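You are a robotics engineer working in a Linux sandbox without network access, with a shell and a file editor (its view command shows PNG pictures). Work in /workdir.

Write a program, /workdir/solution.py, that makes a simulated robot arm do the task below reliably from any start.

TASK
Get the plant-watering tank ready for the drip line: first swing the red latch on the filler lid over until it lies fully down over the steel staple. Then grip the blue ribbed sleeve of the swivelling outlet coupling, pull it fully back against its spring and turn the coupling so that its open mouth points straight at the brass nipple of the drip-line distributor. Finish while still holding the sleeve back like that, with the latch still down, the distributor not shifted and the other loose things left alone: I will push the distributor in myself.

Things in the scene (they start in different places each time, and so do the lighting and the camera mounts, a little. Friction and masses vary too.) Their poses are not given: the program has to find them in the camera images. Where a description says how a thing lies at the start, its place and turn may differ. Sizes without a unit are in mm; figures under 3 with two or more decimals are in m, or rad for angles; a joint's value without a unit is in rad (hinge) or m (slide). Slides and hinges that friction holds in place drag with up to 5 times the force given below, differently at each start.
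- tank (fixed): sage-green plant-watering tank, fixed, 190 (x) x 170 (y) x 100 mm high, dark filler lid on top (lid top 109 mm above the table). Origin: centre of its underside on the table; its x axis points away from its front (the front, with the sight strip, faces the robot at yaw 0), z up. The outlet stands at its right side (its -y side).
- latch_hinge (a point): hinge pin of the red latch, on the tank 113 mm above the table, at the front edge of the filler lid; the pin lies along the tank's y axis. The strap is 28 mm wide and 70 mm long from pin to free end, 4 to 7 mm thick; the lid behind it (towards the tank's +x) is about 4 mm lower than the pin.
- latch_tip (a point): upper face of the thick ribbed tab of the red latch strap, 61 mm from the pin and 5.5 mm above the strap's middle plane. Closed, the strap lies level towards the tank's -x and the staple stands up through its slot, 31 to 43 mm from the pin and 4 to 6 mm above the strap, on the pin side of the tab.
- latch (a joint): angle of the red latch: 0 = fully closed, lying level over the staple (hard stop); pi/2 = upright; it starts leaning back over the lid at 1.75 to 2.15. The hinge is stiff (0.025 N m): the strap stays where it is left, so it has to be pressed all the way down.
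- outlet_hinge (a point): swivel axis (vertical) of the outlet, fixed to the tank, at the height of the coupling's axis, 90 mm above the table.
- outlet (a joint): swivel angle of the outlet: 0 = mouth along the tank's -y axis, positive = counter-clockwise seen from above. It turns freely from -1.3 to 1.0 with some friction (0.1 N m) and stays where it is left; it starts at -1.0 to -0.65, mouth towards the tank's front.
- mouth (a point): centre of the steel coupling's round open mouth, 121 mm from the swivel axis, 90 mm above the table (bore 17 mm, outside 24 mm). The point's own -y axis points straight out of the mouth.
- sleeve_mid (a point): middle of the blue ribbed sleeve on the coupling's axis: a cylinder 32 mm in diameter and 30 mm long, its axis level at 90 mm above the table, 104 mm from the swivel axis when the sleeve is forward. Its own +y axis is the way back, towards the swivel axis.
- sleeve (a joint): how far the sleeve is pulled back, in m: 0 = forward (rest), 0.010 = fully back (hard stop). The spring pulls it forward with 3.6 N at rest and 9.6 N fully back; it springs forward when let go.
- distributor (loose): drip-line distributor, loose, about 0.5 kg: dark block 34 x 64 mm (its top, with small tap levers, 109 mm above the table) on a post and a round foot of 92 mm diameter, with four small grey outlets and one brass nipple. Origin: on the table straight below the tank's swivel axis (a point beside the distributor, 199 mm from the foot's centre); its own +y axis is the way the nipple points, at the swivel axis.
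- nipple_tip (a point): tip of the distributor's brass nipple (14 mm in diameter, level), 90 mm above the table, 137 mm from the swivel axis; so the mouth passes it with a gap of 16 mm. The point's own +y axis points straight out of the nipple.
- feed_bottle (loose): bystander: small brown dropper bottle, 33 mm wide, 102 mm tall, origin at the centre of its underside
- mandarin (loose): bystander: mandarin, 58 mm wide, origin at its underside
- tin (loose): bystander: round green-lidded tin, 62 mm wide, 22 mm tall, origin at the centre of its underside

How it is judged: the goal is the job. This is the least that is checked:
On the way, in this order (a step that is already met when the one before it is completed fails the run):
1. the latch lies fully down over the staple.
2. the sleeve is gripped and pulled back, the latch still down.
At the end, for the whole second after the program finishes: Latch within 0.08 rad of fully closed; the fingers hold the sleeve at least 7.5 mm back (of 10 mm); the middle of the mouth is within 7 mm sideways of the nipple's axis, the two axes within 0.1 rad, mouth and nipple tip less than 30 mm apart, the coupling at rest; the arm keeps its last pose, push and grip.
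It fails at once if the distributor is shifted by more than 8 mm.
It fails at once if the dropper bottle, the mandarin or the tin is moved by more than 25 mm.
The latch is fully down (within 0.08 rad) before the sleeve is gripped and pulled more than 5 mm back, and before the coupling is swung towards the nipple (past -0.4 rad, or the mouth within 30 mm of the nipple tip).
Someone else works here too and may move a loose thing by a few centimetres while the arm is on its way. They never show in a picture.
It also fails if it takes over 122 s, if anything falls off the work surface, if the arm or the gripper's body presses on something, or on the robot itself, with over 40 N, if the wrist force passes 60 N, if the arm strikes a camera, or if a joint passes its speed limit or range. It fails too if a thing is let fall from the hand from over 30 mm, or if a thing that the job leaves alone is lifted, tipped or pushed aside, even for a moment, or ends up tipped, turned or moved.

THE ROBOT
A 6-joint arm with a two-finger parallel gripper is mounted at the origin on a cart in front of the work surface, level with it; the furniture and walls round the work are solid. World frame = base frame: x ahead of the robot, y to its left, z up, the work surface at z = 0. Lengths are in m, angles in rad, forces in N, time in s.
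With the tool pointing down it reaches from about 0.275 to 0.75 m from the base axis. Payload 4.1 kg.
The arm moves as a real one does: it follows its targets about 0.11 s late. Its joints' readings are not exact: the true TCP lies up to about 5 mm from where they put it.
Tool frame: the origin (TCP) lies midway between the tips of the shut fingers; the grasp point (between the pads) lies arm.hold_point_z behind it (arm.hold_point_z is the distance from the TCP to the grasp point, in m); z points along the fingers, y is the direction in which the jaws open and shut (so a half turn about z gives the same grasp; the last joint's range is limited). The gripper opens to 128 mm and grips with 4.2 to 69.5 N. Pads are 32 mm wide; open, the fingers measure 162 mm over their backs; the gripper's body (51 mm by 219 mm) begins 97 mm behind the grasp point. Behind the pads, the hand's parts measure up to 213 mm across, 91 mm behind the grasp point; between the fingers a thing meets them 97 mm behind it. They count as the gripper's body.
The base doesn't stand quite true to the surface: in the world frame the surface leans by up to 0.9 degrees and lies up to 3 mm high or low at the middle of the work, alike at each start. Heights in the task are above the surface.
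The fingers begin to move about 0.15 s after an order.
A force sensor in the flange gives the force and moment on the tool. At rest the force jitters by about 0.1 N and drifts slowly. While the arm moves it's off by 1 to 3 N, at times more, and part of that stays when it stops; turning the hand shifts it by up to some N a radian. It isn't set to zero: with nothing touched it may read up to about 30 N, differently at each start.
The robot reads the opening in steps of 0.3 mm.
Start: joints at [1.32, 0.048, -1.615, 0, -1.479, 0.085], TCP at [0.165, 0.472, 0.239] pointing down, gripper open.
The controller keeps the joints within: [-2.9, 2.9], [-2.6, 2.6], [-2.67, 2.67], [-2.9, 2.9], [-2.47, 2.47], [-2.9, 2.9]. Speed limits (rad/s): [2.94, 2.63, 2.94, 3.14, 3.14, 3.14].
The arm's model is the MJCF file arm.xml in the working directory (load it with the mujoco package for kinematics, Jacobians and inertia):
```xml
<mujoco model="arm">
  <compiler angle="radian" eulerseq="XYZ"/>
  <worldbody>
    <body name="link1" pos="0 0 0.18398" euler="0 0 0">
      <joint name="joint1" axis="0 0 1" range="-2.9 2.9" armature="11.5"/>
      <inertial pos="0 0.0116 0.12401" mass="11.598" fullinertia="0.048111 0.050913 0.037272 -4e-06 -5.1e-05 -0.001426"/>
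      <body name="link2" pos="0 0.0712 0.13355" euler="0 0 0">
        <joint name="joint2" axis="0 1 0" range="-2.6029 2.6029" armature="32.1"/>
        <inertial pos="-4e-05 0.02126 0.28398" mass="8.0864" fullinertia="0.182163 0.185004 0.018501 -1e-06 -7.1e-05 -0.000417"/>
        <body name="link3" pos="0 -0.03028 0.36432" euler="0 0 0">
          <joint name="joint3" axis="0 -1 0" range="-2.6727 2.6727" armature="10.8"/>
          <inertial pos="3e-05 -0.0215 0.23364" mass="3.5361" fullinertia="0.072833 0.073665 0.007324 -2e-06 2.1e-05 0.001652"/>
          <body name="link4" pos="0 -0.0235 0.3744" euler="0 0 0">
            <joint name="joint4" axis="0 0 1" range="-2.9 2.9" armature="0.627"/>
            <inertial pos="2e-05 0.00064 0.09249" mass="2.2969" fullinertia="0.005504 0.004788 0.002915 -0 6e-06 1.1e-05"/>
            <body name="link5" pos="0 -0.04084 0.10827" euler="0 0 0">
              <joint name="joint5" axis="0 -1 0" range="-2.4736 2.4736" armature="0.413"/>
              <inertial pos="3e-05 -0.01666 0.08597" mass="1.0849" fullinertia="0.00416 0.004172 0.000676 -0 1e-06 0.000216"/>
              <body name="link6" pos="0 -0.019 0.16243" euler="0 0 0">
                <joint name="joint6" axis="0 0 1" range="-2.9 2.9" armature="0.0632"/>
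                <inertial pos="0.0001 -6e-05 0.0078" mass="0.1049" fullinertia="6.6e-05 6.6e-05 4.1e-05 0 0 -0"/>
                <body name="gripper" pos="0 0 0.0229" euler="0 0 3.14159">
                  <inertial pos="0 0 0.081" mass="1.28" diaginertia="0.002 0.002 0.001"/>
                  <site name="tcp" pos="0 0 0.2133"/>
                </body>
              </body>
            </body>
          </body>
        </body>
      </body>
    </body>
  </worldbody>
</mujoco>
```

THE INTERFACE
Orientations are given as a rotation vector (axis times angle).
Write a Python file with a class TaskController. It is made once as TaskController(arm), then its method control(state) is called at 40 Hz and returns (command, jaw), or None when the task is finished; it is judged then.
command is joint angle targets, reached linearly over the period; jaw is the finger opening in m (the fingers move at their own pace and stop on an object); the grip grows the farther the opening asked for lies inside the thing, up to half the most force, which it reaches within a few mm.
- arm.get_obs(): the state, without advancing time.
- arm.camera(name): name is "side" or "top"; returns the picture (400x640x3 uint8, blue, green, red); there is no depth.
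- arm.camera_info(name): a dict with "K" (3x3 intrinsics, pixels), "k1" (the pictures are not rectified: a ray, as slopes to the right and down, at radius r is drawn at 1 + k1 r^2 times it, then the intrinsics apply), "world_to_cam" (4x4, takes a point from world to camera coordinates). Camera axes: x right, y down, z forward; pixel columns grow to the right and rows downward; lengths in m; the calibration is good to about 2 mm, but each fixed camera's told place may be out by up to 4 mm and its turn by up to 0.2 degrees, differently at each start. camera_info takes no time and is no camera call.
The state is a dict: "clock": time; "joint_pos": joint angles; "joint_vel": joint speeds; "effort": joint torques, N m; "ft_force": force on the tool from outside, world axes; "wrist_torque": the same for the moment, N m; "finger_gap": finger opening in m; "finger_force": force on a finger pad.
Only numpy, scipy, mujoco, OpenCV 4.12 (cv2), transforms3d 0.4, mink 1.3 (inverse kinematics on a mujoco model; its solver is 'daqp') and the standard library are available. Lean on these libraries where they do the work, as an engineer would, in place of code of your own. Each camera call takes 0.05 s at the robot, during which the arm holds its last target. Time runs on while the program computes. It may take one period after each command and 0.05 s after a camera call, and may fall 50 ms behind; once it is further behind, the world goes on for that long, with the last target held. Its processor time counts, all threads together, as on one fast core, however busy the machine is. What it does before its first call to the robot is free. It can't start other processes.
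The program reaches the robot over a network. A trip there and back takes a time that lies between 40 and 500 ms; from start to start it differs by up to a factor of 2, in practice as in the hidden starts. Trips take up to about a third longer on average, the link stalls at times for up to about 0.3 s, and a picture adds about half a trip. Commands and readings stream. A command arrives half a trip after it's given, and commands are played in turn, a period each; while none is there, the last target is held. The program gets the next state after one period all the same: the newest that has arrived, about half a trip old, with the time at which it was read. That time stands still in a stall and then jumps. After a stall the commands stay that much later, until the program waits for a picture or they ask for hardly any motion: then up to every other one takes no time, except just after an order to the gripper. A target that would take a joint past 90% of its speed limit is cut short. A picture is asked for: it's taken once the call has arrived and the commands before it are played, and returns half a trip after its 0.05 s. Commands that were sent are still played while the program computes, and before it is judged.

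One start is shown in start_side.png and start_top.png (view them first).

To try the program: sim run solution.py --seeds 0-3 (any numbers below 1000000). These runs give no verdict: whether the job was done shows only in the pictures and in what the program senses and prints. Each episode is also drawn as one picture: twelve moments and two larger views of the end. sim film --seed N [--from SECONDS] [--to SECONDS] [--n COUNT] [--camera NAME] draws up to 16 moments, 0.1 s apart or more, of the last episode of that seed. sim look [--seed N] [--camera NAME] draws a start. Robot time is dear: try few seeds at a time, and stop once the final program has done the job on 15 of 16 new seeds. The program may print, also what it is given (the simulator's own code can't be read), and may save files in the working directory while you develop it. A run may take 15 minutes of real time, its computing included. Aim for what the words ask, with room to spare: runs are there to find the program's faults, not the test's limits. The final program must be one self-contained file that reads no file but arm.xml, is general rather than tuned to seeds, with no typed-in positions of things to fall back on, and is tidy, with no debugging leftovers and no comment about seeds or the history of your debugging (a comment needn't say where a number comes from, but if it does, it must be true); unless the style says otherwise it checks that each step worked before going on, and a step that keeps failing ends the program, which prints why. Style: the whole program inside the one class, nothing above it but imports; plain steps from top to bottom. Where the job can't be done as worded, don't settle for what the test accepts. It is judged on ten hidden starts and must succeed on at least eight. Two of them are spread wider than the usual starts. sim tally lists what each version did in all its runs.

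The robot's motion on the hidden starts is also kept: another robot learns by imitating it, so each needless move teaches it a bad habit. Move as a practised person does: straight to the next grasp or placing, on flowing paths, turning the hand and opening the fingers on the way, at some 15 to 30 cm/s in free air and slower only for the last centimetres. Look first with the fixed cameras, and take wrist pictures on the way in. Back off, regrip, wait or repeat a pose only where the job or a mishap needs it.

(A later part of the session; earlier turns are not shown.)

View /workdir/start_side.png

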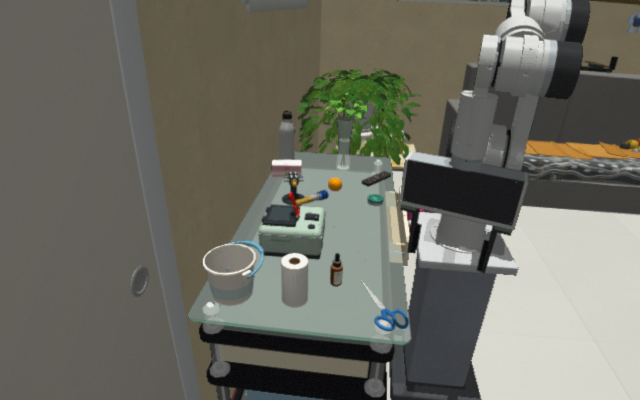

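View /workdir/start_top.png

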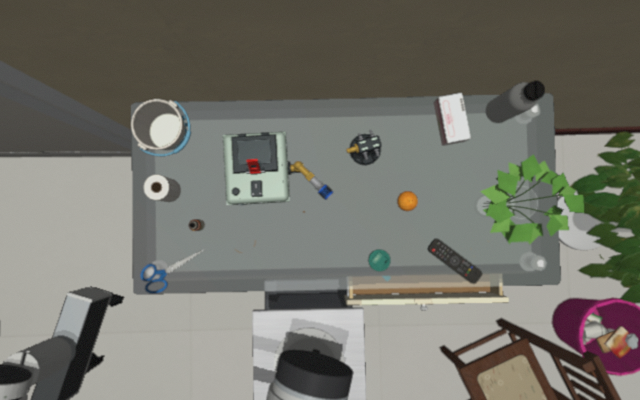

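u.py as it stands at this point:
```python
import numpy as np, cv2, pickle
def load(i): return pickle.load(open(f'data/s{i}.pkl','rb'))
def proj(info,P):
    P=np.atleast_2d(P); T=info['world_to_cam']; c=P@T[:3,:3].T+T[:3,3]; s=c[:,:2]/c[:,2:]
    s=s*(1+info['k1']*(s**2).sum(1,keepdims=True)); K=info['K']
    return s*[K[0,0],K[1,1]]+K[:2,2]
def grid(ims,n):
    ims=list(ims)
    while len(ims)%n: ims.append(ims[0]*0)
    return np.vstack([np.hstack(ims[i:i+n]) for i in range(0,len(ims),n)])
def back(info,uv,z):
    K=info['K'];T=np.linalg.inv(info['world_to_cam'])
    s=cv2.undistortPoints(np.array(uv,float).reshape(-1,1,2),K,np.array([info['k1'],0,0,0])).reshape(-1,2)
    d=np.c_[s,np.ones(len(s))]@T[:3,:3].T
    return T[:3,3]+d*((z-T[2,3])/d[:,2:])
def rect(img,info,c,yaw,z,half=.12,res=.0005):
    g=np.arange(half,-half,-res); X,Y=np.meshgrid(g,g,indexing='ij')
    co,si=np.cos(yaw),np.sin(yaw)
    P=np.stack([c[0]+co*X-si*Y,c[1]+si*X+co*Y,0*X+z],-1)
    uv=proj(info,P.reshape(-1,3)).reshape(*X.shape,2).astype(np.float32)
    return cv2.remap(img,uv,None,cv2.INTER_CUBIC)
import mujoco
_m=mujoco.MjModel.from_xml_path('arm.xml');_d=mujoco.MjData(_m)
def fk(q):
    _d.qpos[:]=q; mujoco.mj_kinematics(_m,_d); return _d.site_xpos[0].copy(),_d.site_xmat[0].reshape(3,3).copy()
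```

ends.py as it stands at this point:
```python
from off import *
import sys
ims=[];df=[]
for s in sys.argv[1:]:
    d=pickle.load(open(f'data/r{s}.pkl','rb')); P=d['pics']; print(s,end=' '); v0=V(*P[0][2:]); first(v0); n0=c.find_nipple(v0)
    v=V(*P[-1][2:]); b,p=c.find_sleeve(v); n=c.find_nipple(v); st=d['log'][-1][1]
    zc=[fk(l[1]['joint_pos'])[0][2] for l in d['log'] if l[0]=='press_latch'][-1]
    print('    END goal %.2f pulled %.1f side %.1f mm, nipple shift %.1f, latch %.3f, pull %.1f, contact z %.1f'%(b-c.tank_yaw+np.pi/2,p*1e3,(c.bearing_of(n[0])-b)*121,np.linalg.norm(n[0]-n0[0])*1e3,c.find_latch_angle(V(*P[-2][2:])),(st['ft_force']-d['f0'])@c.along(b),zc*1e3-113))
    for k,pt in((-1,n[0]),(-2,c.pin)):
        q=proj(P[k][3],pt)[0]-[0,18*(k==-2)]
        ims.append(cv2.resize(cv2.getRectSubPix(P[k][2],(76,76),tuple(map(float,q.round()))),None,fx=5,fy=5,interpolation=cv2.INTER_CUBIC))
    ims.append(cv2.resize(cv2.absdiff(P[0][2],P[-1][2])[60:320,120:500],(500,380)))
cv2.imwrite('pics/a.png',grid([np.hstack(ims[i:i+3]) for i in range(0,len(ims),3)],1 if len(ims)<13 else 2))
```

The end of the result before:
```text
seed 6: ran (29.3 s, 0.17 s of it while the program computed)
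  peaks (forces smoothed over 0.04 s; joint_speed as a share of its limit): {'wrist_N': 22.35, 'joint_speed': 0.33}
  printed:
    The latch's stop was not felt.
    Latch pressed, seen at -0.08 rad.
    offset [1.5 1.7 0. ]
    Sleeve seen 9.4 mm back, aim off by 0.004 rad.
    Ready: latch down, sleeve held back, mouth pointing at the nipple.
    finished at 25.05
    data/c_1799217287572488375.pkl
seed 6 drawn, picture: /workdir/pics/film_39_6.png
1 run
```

```bash
cd /workdir; md5sum solution.py; sim run solution.py --seeds 2000-2007 | tee f1.txt | grep -v "drawn\|printed"
cat > mos.py <<'E'
from u import *
import re,sys
I=[]
for f in re.findall(r'/workdir/pics/\S+png',open(sys.argv[1]).read()):
    m=cv2.imread(f); I.append(np.hstack([cv2.resize(m[790:970,270:450],None,fx=3,fy=3,interpolation=cv2.INTER_CUBIC),cv2.resize(m[865:1000,800:935],None,fx=4,fy=4,interpolation=cv2.INTER_CUBIC)]))
cv2.imwrite('pics/a.png',grid(I,2))
E
python mos.py f1.txt
```

View /workdir/pics/a.png

```text
858908dae87487b7da81f89d48e108dc  solution.py
seed 2000: ran (18.42 s, 0.17 s of it while the program computed)
  peaks (forces smoothed over 0.04 s; joint_speed as a share of its limit): {'wrist_N': 22.59, 'joint_speed': 0.33}
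    Latch pressed, seen at -0.06 rad.
    Sleeve seen 9.3 mm back, aim off by -0.007 rad.
    Ready: latch down, sleeve held back, mouth pointing at the nipple.
seed 2001: ran (17.12 s, 0.17 s of it while the program computed)
  peaks (forces smoothed over 0.04 s; joint_speed as a share of its limit): {'wrist_N': 26.23, 'joint_speed': 0.36}
    Latch pressed, seen at -0.06 rad.
    Sleeve seen 10.2 mm back, aim off by 0.005 rad.
    Ready: latch down, sleeve held back, mouth pointing at the nipple.
seed 2002: ran (21.09 s, 0.18 s of it while the program computed)
  peaks (forces smoothed over 0.04 s; joint_speed as a share of its limit): {'wrist_N': 22.67, 'joint_speed': 0.31}
    Latch pressed, seen at -0.06 rad.
    Sleeve seen 8.8 mm back, aim off by -0.014 rad.
    Ready: latch down, sleeve held back, mouth pointing at the nipple.
seed 2003: ran (16.51 s, 0.17 s of it while the program computed)
  peaks (forces smoothed over 0.04 s; joint_speed as a share of its limit): {'wrist_N': 20.81, 'joint_speed': 0.31}
    Latch pressed, seen at -0.05 rad.
    Sleeve seen 9.4 mm back, aim off by -0.004 rad.
    Ready: latch down, sleeve held back, mouth pointing at the nipple.
seed 2004: ran (18.94 s, 0.19 s of it while the program computed)
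  peaks (forces smoothed over 0.04 s; joint_speed as a share of its limit): {'wrist_N': 31.09, 'joint_speed': 0.35}
    Latch pressed, seen at -0.05 rad.
    Sleeve seen 9.4 mm back, aim off by -0.002 rad.
    Ready: latch down, sleeve held back, mouth pointing at the nipple.
seed 2005: ran (17.7 s, 0.16 s of it while the program computed)
  peaks (forces smoothed over 0.04 s; joint_speed as a share of its limit): {'wrist_N': 25.45, 'joint_speed': 0.37}
    Latch pressed, seen at -0.09 rad.
    Sleeve seen 9.8 mm back, aim off by -0.001 rad.
    Ready: latch down, sleeve held back, mouth pointing at the nipple.
seed 2006: ran (16.4 s, 0.17 s of it while the program computed)
  peaks (forces smoothed over 0.04 s; joint_speed as a share of its limit): {'wrist_N': 20.14, 'joint_speed': 0.26}
    Latch pressed, seen at -0.10 rad.
    Sleeve seen 10.0 mm back, aim off by -0.012 rad.
    Ready: latch down, sleeve held back, mouth pointing at the nipple.
seed 2007: ran (17.7 s, 0.09 s of it while the program computed)
  peaks (forces smoothed over 0.04 s; joint_speed as a share of its limit): {'wrist_N': 20.99, 'joint_speed': 0.37}
    Latch pressed, seen at -0.04 rad.
    Sleeve seen 9.3 mm back, aim off by -0.004 rad.
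    Ready: latch down, sleeve held back, mouth pointing at the nipple.
8 run
```

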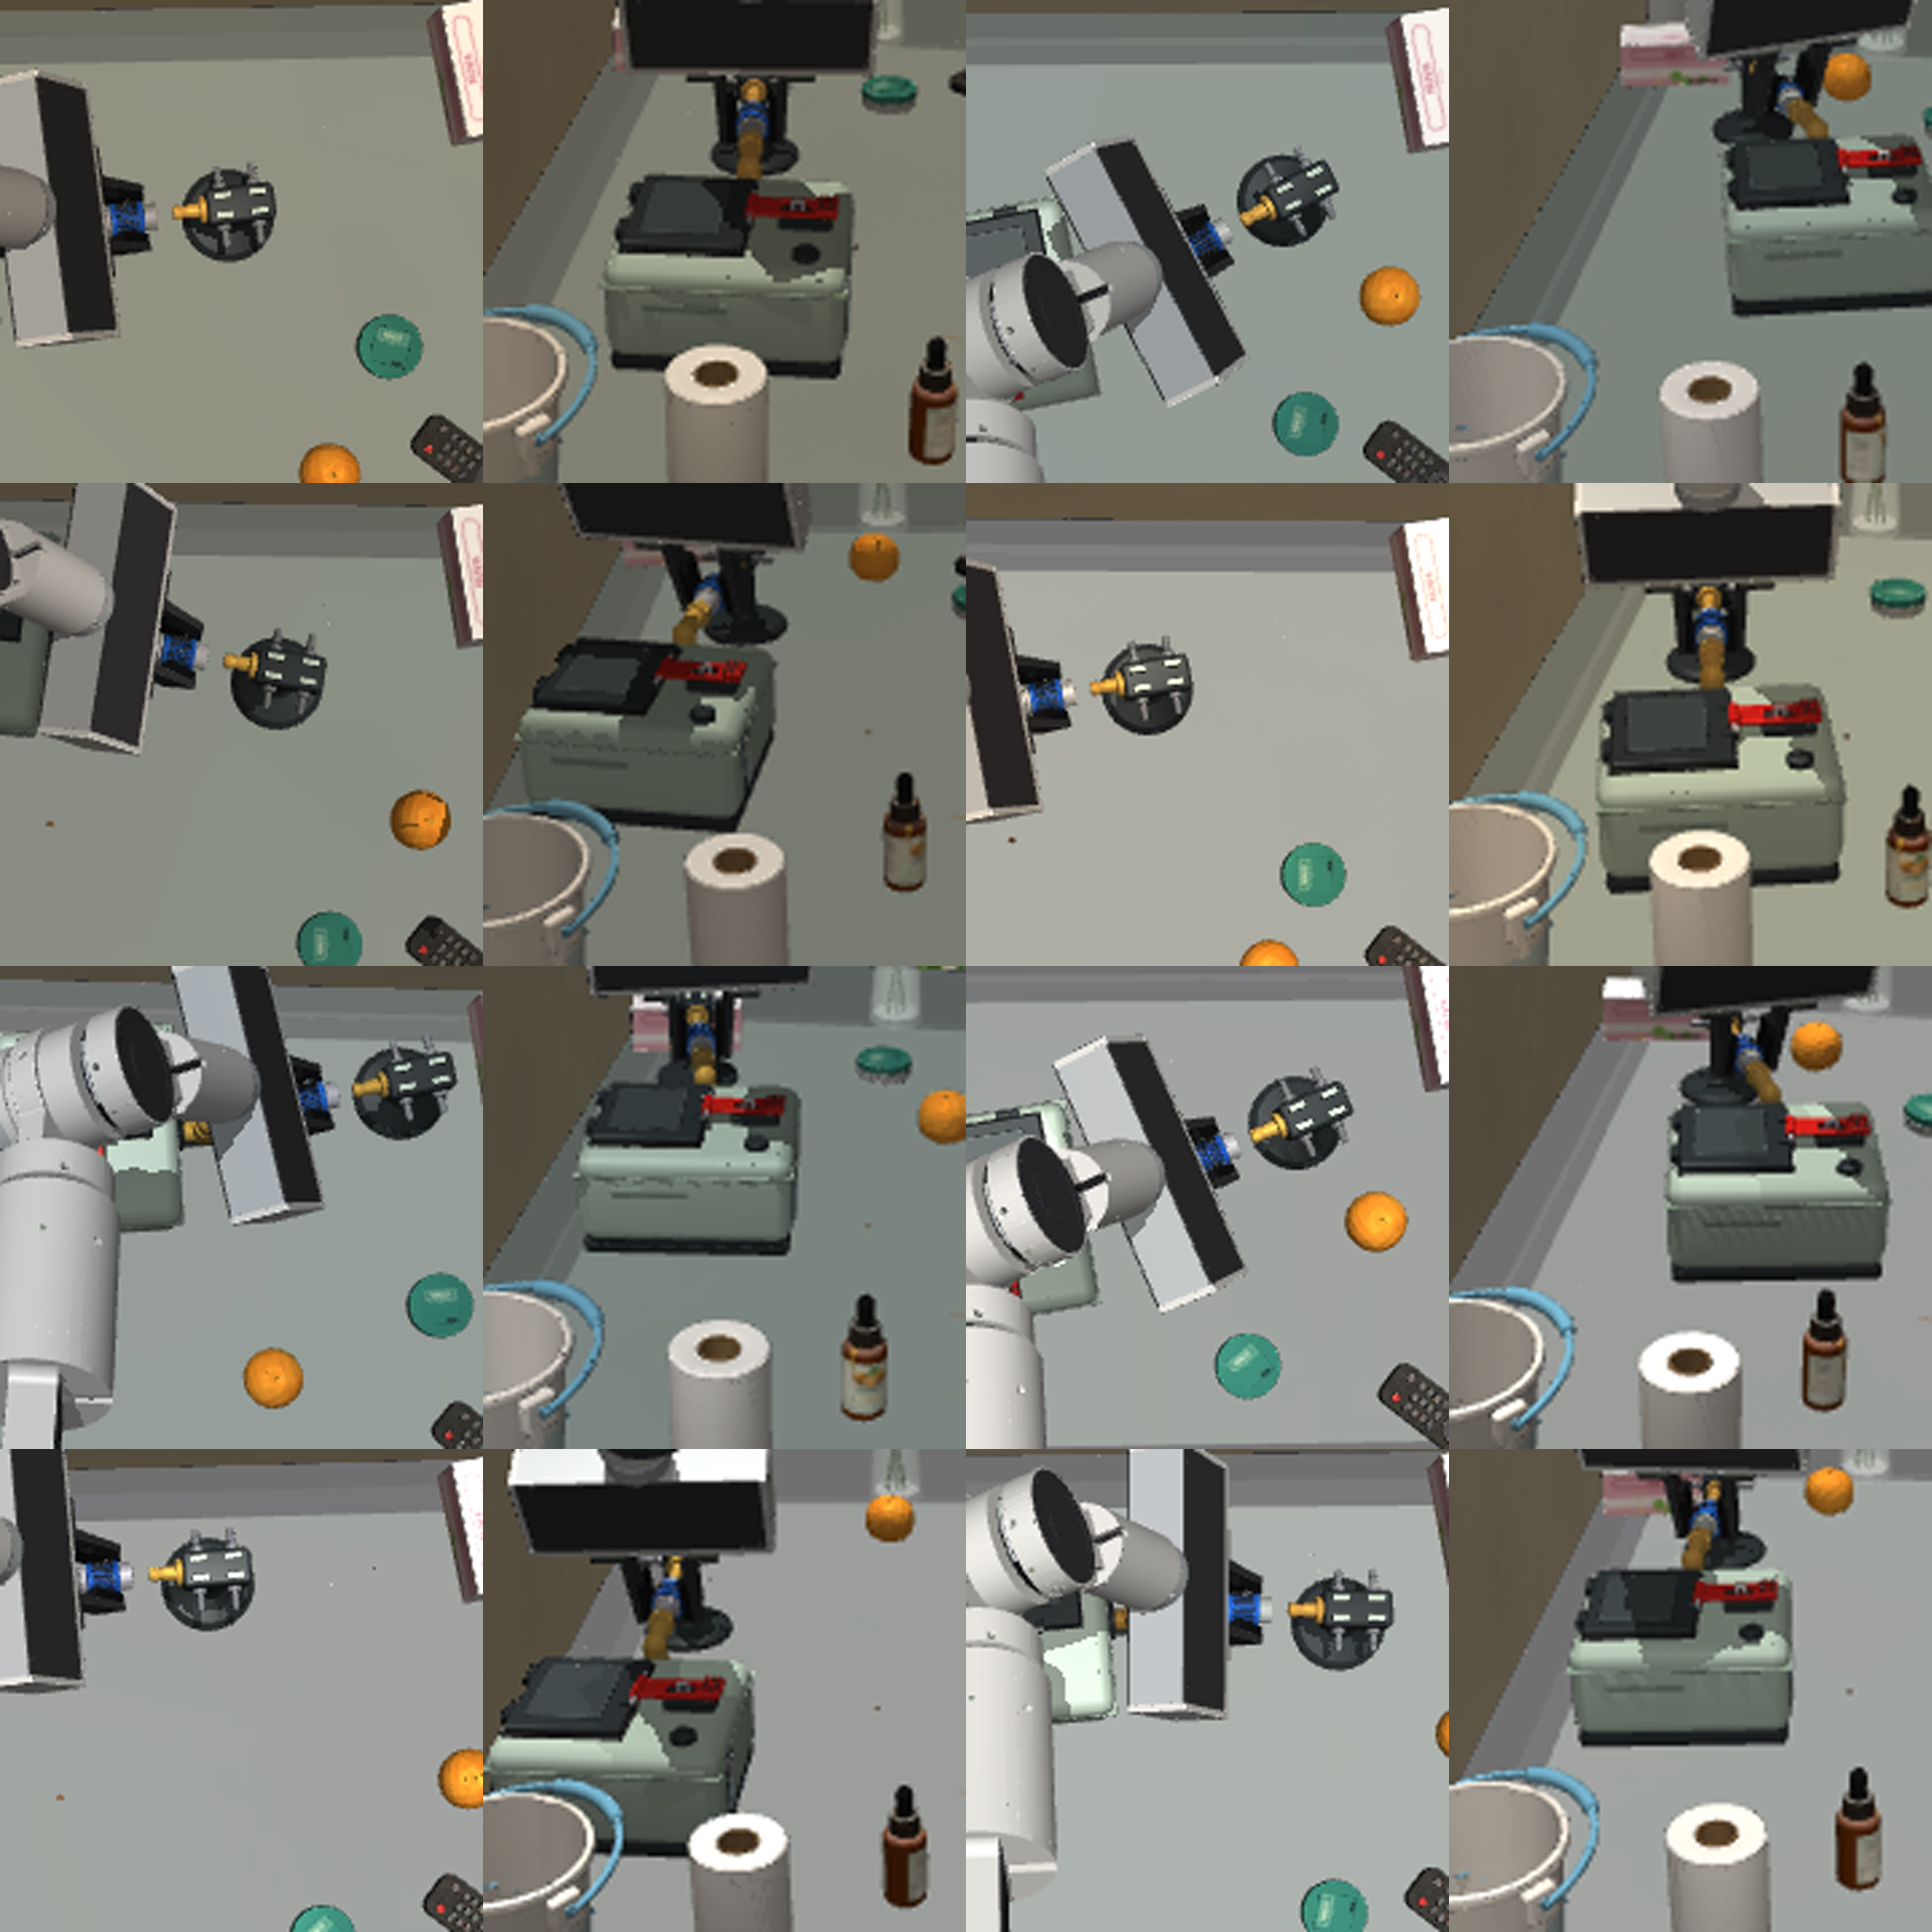

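```bash
cd /workdir; cp $(sim film --seed 2002 --from 5 --to 20 --n 16 --camera top | grep -o '/workdir/pics/[^ ]*png') pics/b.png; sim run solution.py --seeds 2008-2015 | tee f2.txt | grep -v "drawn\|printed"; python mos.py f2.txt
```

View /workdir/pics/b.png

View /workdir/pics/a.png

```text
seed 2008: ran (16.6 s, 0.18 s of it while the program computed)
  peaks (forces smoothed over 0.04 s; joint_speed as a share of its limit): {'wrist_N': 21.27, 'joint_speed': 0.27}
    Latch pressed, seen at -0.01 rad.
    Sleeve seen 10.1 mm back, aim off by -0.002 rad.
    Ready: latch down, sleeve held back, mouth pointing at the nipple.
seed 2009: ran (16.91 s, 0.19 s of it while the program computed)
  peaks (forces smoothed over 0.04 s; joint_speed as a share of its limit): {'wrist_N': 21.5, 'joint_speed': 0.34}
    Latch pressed, seen at -0.02 rad.
    Sleeve seen 10.1 mm back, aim off by -0.002 rad.
    Ready: latch down, sleeve held back, mouth pointing at the nipple.
seed 2010: ran (20.23 s, 0.21 s of it while the program computed)
  peaks (forces smoothed over 0.04 s; joint_speed as a share of its limit): {'wrist_N': 24.9, 'joint_speed': 0.32}
    Latch pressed, seen at -0.04 rad.
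    Sleeve seen 9.6 mm back, aim off by -0.010 rad.
    Ready: latch down, sleeve held back, mouth pointing at the nipple.
seed 2011: ran (17.62 s, 0.21 s of it while the program computed)
  peaks (forces smoothed over 0.04 s; joint_speed as a share of its limit): {'wrist_N': 33.48, 'joint_speed': 0.33}
    Latch pressed, seen at -0.06 rad.
    Sleeve seen 9.4 mm back, aim off by 0.002 rad.
    Ready: latch down, sleeve held back, mouth pointing at the nipple.
seed 2012: ran (18.42 s, 0.19 s of it while the program computed)
  peaks (forces smoothed over 0.04 s; joint_speed as a share of its limit): {'wrist_N': 28.06, 'joint_speed': 0.31}
    Latch pressed, seen at -0.03 rad.
    Sleeve seen 10.4 mm back, aim off by 0.004 rad.
    Ready: latch down, sleeve held back, mouth pointing at the nipple.
seed 2013: ran (17.75 s, 0.17 s of it while the program computed)
  peaks (forces smoothed over 0.04 s; joint_speed as a share of its limit): {'wrist_N': 23.14, 'joint_speed': 0.37}
    Latch pressed, seen at -0.09 rad.
    Sleeve seen 10.1 mm back, aim off by 0.009 rad.
    Ready: latch down, sleeve held back, mouth pointing at the nipple.
seed 2014: ran (16.99 s, 0.15 s of it while the program computed)
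  peaks (forces smoothed over 0.04 s; joint_speed as a share of its limit): {'wrist_N': 27.43, 'joint_speed': 0.27}
    Latch pressed, seen at -0.08 rad.
    Sleeve seen 9.8 mm back, aim off by 0.001 rad.
    Ready: latch down, sleeve held back, mouth pointing at the nipple.
seed 2015: ran (17.87 s, 0.18 s of it while the program computed)
  peaks (forces smoothed over 0.04 s; joint_speed as a share of its limit): {'wrist_N': 22.23, 'joint_speed': 0.31}
    Latch pressed, seen at -0.06 rad.
    Sleeve seen 9.4 mm back, aim off by -0.013 rad.
    Ready: latch down, sleeve held back, mouth pointing at the nipple.
8 run
```

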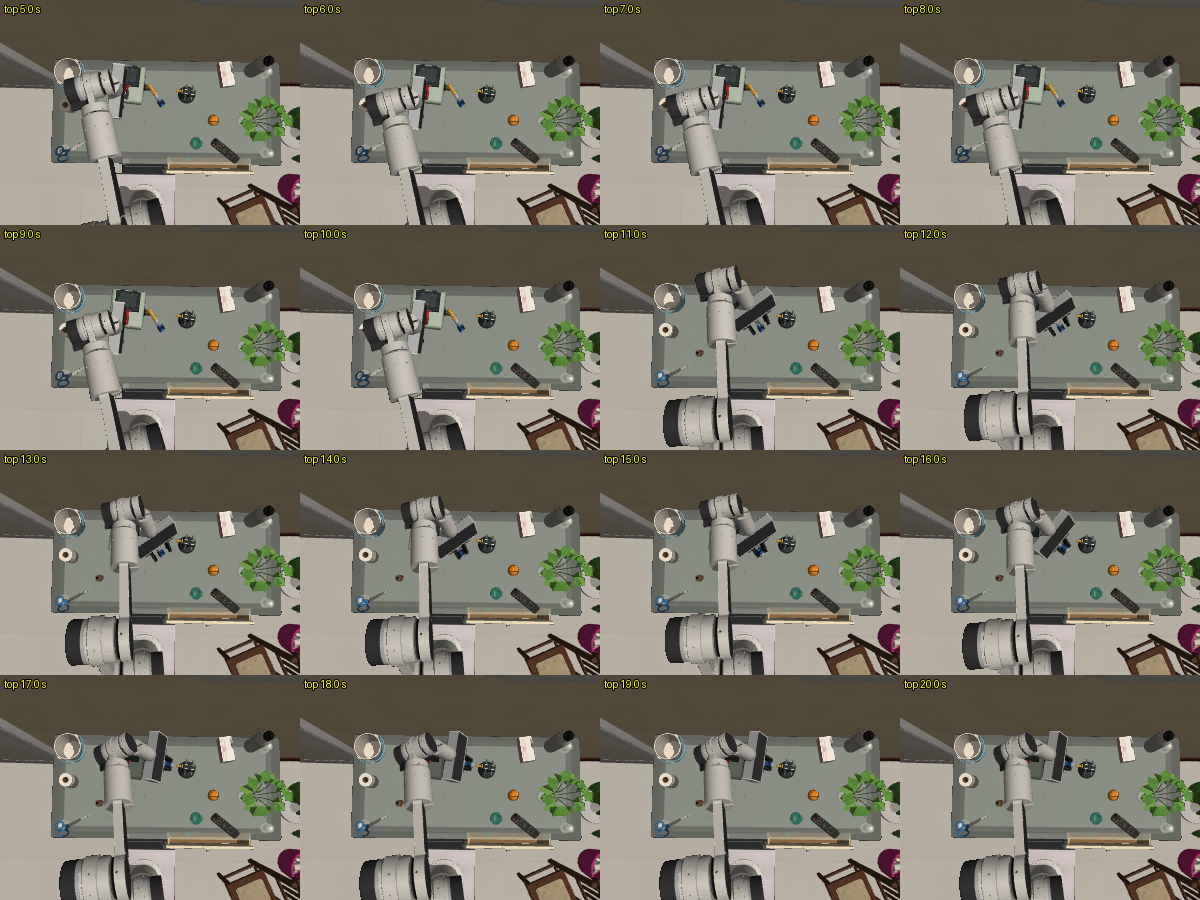

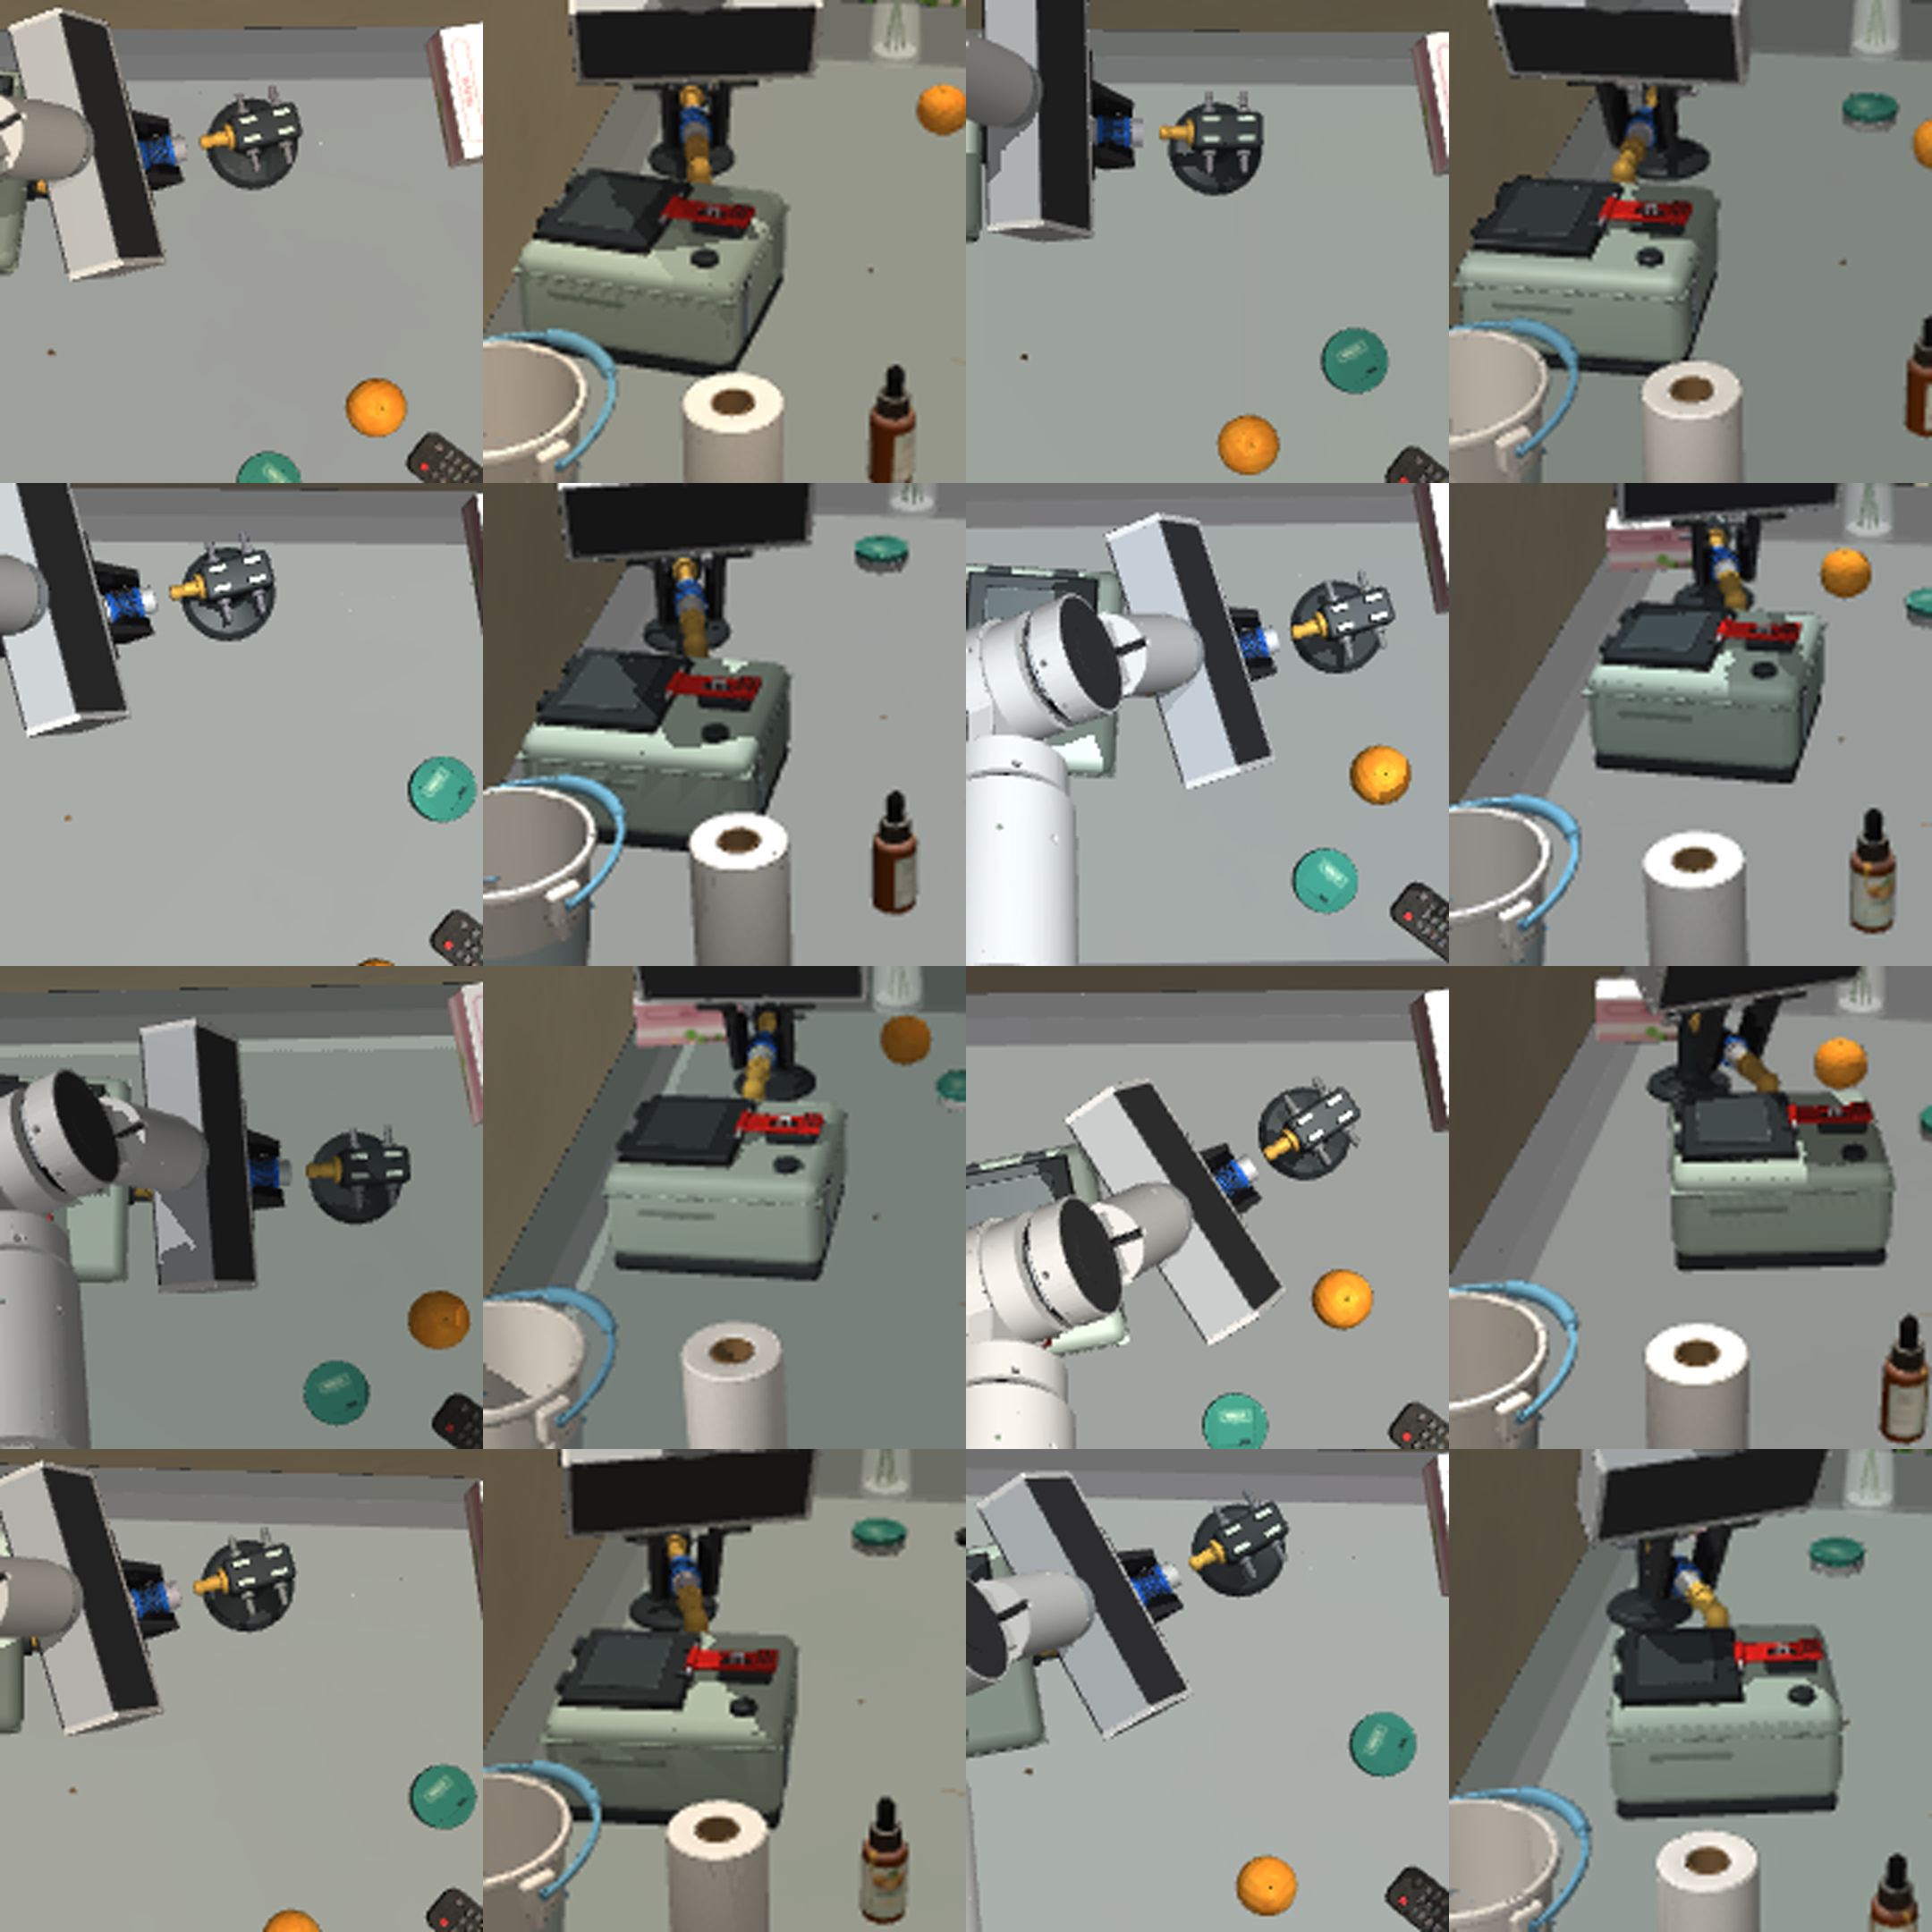

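```bash
cd /workdir; md5sum solution.py; sim tally; mkdir -p dev; mv an.py cap.py dev.py ends.py inj.py k.py m?.py mos.py off.py proto.py st.py sw.py u.py *.sh *.txt data dev/; sed -n 1,200p solution.py; ls
```

```text
858908dae87487b7da81f89d48e108dc  solution.py
version 1, cap.py: 4 runs, on seeds 0-3; peak wrist force 0 N, highest fall 0 mm, largest shift of a thing to be left alone 0 mm
version 2, cap.py: 9 runs, on seeds 4-11,100; peak wrist force 0 N, highest fall 0 mm, largest shift of a thing to be left alone 0 mm
version 3, proto.py: 2 runs, on seeds 0-1; peak wrist force 28 N, highest fall 0 mm, largest shift of a thing to be left alone 0 mm
version 4, dev.py: 4 runs, on seeds 1-4; peak wrist force 23 N, highest fall 0 mm, largest shift of a thing to be left alone 0 mm
version 5, dev.py: 4 runs, on seeds 1,5,9,11; peak wrist force 42 N, highest fall 0 mm, largest shift of a thing to be left alone 0 mm
version 6, dev.py: 4 runs, on seeds 7-10; peak wrist force 28 N, highest fall 0 mm, largest shift of a thing to be left alone 0 mm
version 7, dev.py: 8 runs, on seeds 100-107; peak wrist force 61 N, highest fall 0 mm, largest shift of a thing to be left alone 0 mm
version 8, dev.py: 3 runs, on seeds 4,100,102; peak wrist force 29 N, highest fall 0 mm, largest shift of a thing to be left alone 0 mm
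version 9, inj.py: 1 runs, on seeds 6; peak wrist force 22 N, highest fall 0 mm, largest shift of a thing to be left alone 0 mm
version 10, solution.py as it stands: 16 runs, on seeds 2000-2015; peak wrist force 34 N, highest fall 0 mm, largest shift of a thing to be left alone 0 mm
import cv2
import mink
import mujoco
import numpy as np
from scipy.ndimage import gaussian_filter1d
from scipy.optimize import minimize
from scipy.spatial.transform import Rotation


class TaskController:
    """Closes the tank's latch, then holds the sleeve back and aims the coupling at the nipple.

    A pose is [x, y, z, heading, lean, opening, pull]: the TCP, the level direction square to
    the jaws, how far the fingers slant from straight down towards it, the finger opening, and
    the force with which the hand pulls against the heading.
    A bearing is a level direction from the swivel axis, as an angle from the world's x axis.
    """

    class Failure(Exception):
        """A step that cannot be completed."""

    PERIOD = 0.025
    TRIES = 3
    JOINT_STIFFNESS = np.array([4000.0, 7000.0, 6000.0, 1100.0, 850.0, 850.0])  # N m/rad, roughly

    # The tank's parts, from the point of the table below the middle of the lid's front edge.
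    PIN = np.array([0.0015, 0.0, 0.113])
    SWIVEL = np.array([0.016, -0.1145, 0.090])

    LATCH_OPENING = 0.076
    LATCH_FORCE = 8.0
    LATCH_TOLERANCE = 0.06

    SLEEVE_RADIUS = 0.104  # from the swivel axis to the middle of the sleeve at rest
    SLEEVE_LENGTH = 0.030
    SLEEVE_WIDTH = 0.032
    SLEEVE_STROKE = 0.010
    MOUTH_RADIUS = 0.121
    SLEEVE_OPENING = 0.070
    SLEEVE_GRIP = 0.020
    LEAN = 0.46  # keeps the sleeve and the nipple in the top camera's sight
    PULL_FORCE = 16.0  # well above the spring's force, so that the sleeve rests on its stop
    AIM_TOLERANCE = 0.025

    def __init__(self, arm):
        self.arm = arm
        model = mujoco.MjModel.from_xml_path("arm.xml")
        self.commanded = mink.Configuration(model)
        self.measured = mink.Configuration(model)
        self.tcp_task = mink.FrameTask("tcp", "site", position_cost=1.0, orientation_cost=1.0)
        self.last_felt = 0.0
        self.steps = self.job()

    def control(self, state):
        self.state = state
        try:
            return next(self.steps, None)
        except self.Failure as why:
            print(f"Stopped: {why}.")
            return None

    # ---------------------------------------------------------------- the job

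    def job(self):
        self.commanded.update(self.state["joint_pos"])
        tcp, axes = self.tool()
        self.pose = np.r_[tcp, np.arctan2(-axes[0, 1], axes[1, 1]), 0.0, self.state["finger_gap"], 0.0]

        view = self.look("top")
        self.pin, self.swivel, self.tank_yaw = self.find_tank(view)
        overhang = self.find_latch_overhang(view)
        self.bearing, _ = self.find_sleeve(view)
        self.nipple = self.find_nipple(view)
        if self.nipple is None:
            raise self.Failure("the distributor's nipple is not in sight")

        for _ in range(self.TRIES):
            yield from self.sweep_latch(overhang)
            if (yield from self.press_latch()):
                break
            yield from self.glide([(self.latch_pose(-0.070, 0.100), 0.15)])
        else:
            raise self.Failure("the latch would not go down")

        way_in = [(self.latch_pose(-0.070, 0.050), 0.15)]
        for _ in range(self.TRIES):
            if ((yield from self.grip_sleeve(way_in))
                    and (yield from self.pull_sleeve())
                    and (yield from self.aim_coupling())):
                print("Ready: latch down, sleeve held back, mouth pointing at the nipple.")
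                return
            yield from self.release_sleeve()
            self.bearing, _ = self.find_sleeve(self.look("top"))
            way_in = []
        raise self.Failure("the sleeve could not be held back")

    def sweep_latch(self, overhang):
        """Hooks the far finger behind the strap and draws it over until it is nearly level."""
        behind = overhang + 0.020
        # The finger rises with the strap's end: a level push can wedge a leaning strap on the pad.
        low = max(0.055 - 0.8 * (behind - 0.018), 0.018)
        legs = [(self.latch_pose(behind, 0.100), 0.30),
                (self.latch_pose(behind, low), 0.18),
                (self.latch_pose(0.018, 0.055), 0.11)]
        for angle, radius in (1.2, 0.054), (0.9, 0.058), (0.6, 0.064), (0.3, 0.070):
            legs.append((self.latch_pose(-radius * np.cos(angle), radius * np.sin(angle) + 0.004), 0.10))
        legs.append((self.latch_pose(-0.070, 0.0145), 0.05))
        yield from self.glide(legs)

    def press_latch(self):
        """Presses on the tab until the stop is felt; tells whether the strap then lies level."""
        start, free = self.pose[2], self.state["ft_force"][2]
        for _ in self.ticks(8.0):
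            height = self.tool()[0][2]
            if height < start + 0.003 and self.state["ft_force"][2] - free > self.LATCH_FORCE:
                angle = self.find_latch_angle(self.look("side"))
                print(f"Latch pressed, seen at {angle:.2f} rad.")
                return angle < self.LATCH_TOLERANCE
            if height < self.pin[2] - 0.003:
                break
            # The target stays close to the last reading, which caps the force however late that is.
            self.pose[2] = max(self.pose[2] - 0.004 * self.PERIOD, min(height, start) - 0.0018)
            yield self.command(self.pose)
        print("The latch's stop was not felt.")
        return False

    def grip_sleeve(self, way_in):
        """Straddles the sleeve, centres the hand on it and shuts the fingers; tells whether they hold it."""
        self.pivot, self.radius = self.swivel.copy(), self.SLEEVE_RADIUS
        yield from self.glide(way_in + [(self.sleeve_pose(self.SLEEVE_OPENING, 0.070), 0.25),
                                        (self.sleeve_pose(self.SLEEVE_OPENING, 0.030), 0.18),
                                        (self.sleeve_pose(self.SLEEVE_OPENING), 0.10)])

        # The swivel is where the camera sees the axis, the pivot where the arm's readings put it.
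        view = self.look("top")
        self.pivot = self.swivel - self.find_hand_offset(view)
        self.free_force = self.state["ft_force"].copy()
        # The hand may hide part of the nipple here, so only a clear change counts as a move.
        nipple = self.find_nipple(view)
        if nipple is not None and np.linalg.norm(nipple[0] - self.nipple[0]) > 0.010:
            self.nipple = nipple

        yield from self.glide([(self.sleeve_pose(self.SLEEVE_OPENING), 0.08)], blend=0.04)
        for _ in self.ticks(2.5):
            if self.holds_sleeve():
                return True
            yield self.command(self.sleeve_pose(self.SLEEVE_GRIP))
        print("The fingers missed the sleeve.")
        return False

    def pull_sleeve(self):
        """Draws the sleeve back; tells whether it came the whole way against its spring."""
        start = self.tool()[0]
        self.radius -= self.SLEEVE_STROKE
        yield from self.glide([(self.pulling_pose(), 0.02)], blend=0.06)
        for time in self.ticks(4.0):
            travel = (start - self.tool()[0]) @ self.along(self.bearing)
            if travel > 0.85 * self.SLEEVE_STROKE and self.load()[0] > 0.6 * self.PULL_FORCE:
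                return True
            if time > 0.6:
                self.comply()
            yield self.command(self.pulling_pose())
        print("The sleeve did not come back to its stop.")
        return False

    def aim_coupling(self):
        """Turns the mouth to the nipple; tells whether the sleeve is still held back there."""
        turn = self.bearing_of(self.nipple[0]) - self.bearing
        for _ in range(self.TRIES + 1):
            if np.linalg.norm(self.nipple[0] - self.swivel) < self.MOUTH_RADIUS + 0.005:
                raise self.Failure("the distributor stands in the coupling's way")
            yield from self.swing(turn)

            view = self.look("top")
            bearing, pulled = self.find_sleeve(view)
            self.nipple = self.find_nipple(view) or self.nipple
            tip, axis = self.nipple
            turn = self.bearing_of(tip) - bearing
            print(f"Sleeve seen {pulled * 1000:.1f} mm back, aim off by {turn:.3f} rad.")
            if pulled < 0.8 * self.SLEEVE_STROKE or not self.holds_sleeve():
                return False
            if abs(turn) < self.AIM_TOLERANCE:
                if abs(axis - bearing) > 0.1 or np.linalg.norm(tip - self.swivel) > self.MOUTH_RADIUS + 0.03:
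                    raise self.Failure("the mouth points at the nipple, but the distributor stands out of line")
                return True
        raise self.Failure("the coupling would not line up with the nipple")

    def swing(self, turn):
        """Swings the held sleeve about the pivot and lets the pull settle."""
        start, duration = self.bearing, 0.5 + 1.5 * abs(turn)
        for time in self.ticks(duration + 3.0):
            if time > duration + 0.3 and abs(self.load()[0] - self.PULL_FORCE) < 4.0:
                return
            share = min(time / duration, 1.0)
            self.bearing = start + turn * share ** 2 * (3 - 2 * share)
            self.comply()
            yield self.command(self.pulling_pose())

    def release_sleeve(self):
        """Lets the sleeve forward, opens the fingers and lifts them clear."""
arm.xml
dev
pics
solution.py
start_side.png
start_top.png
```

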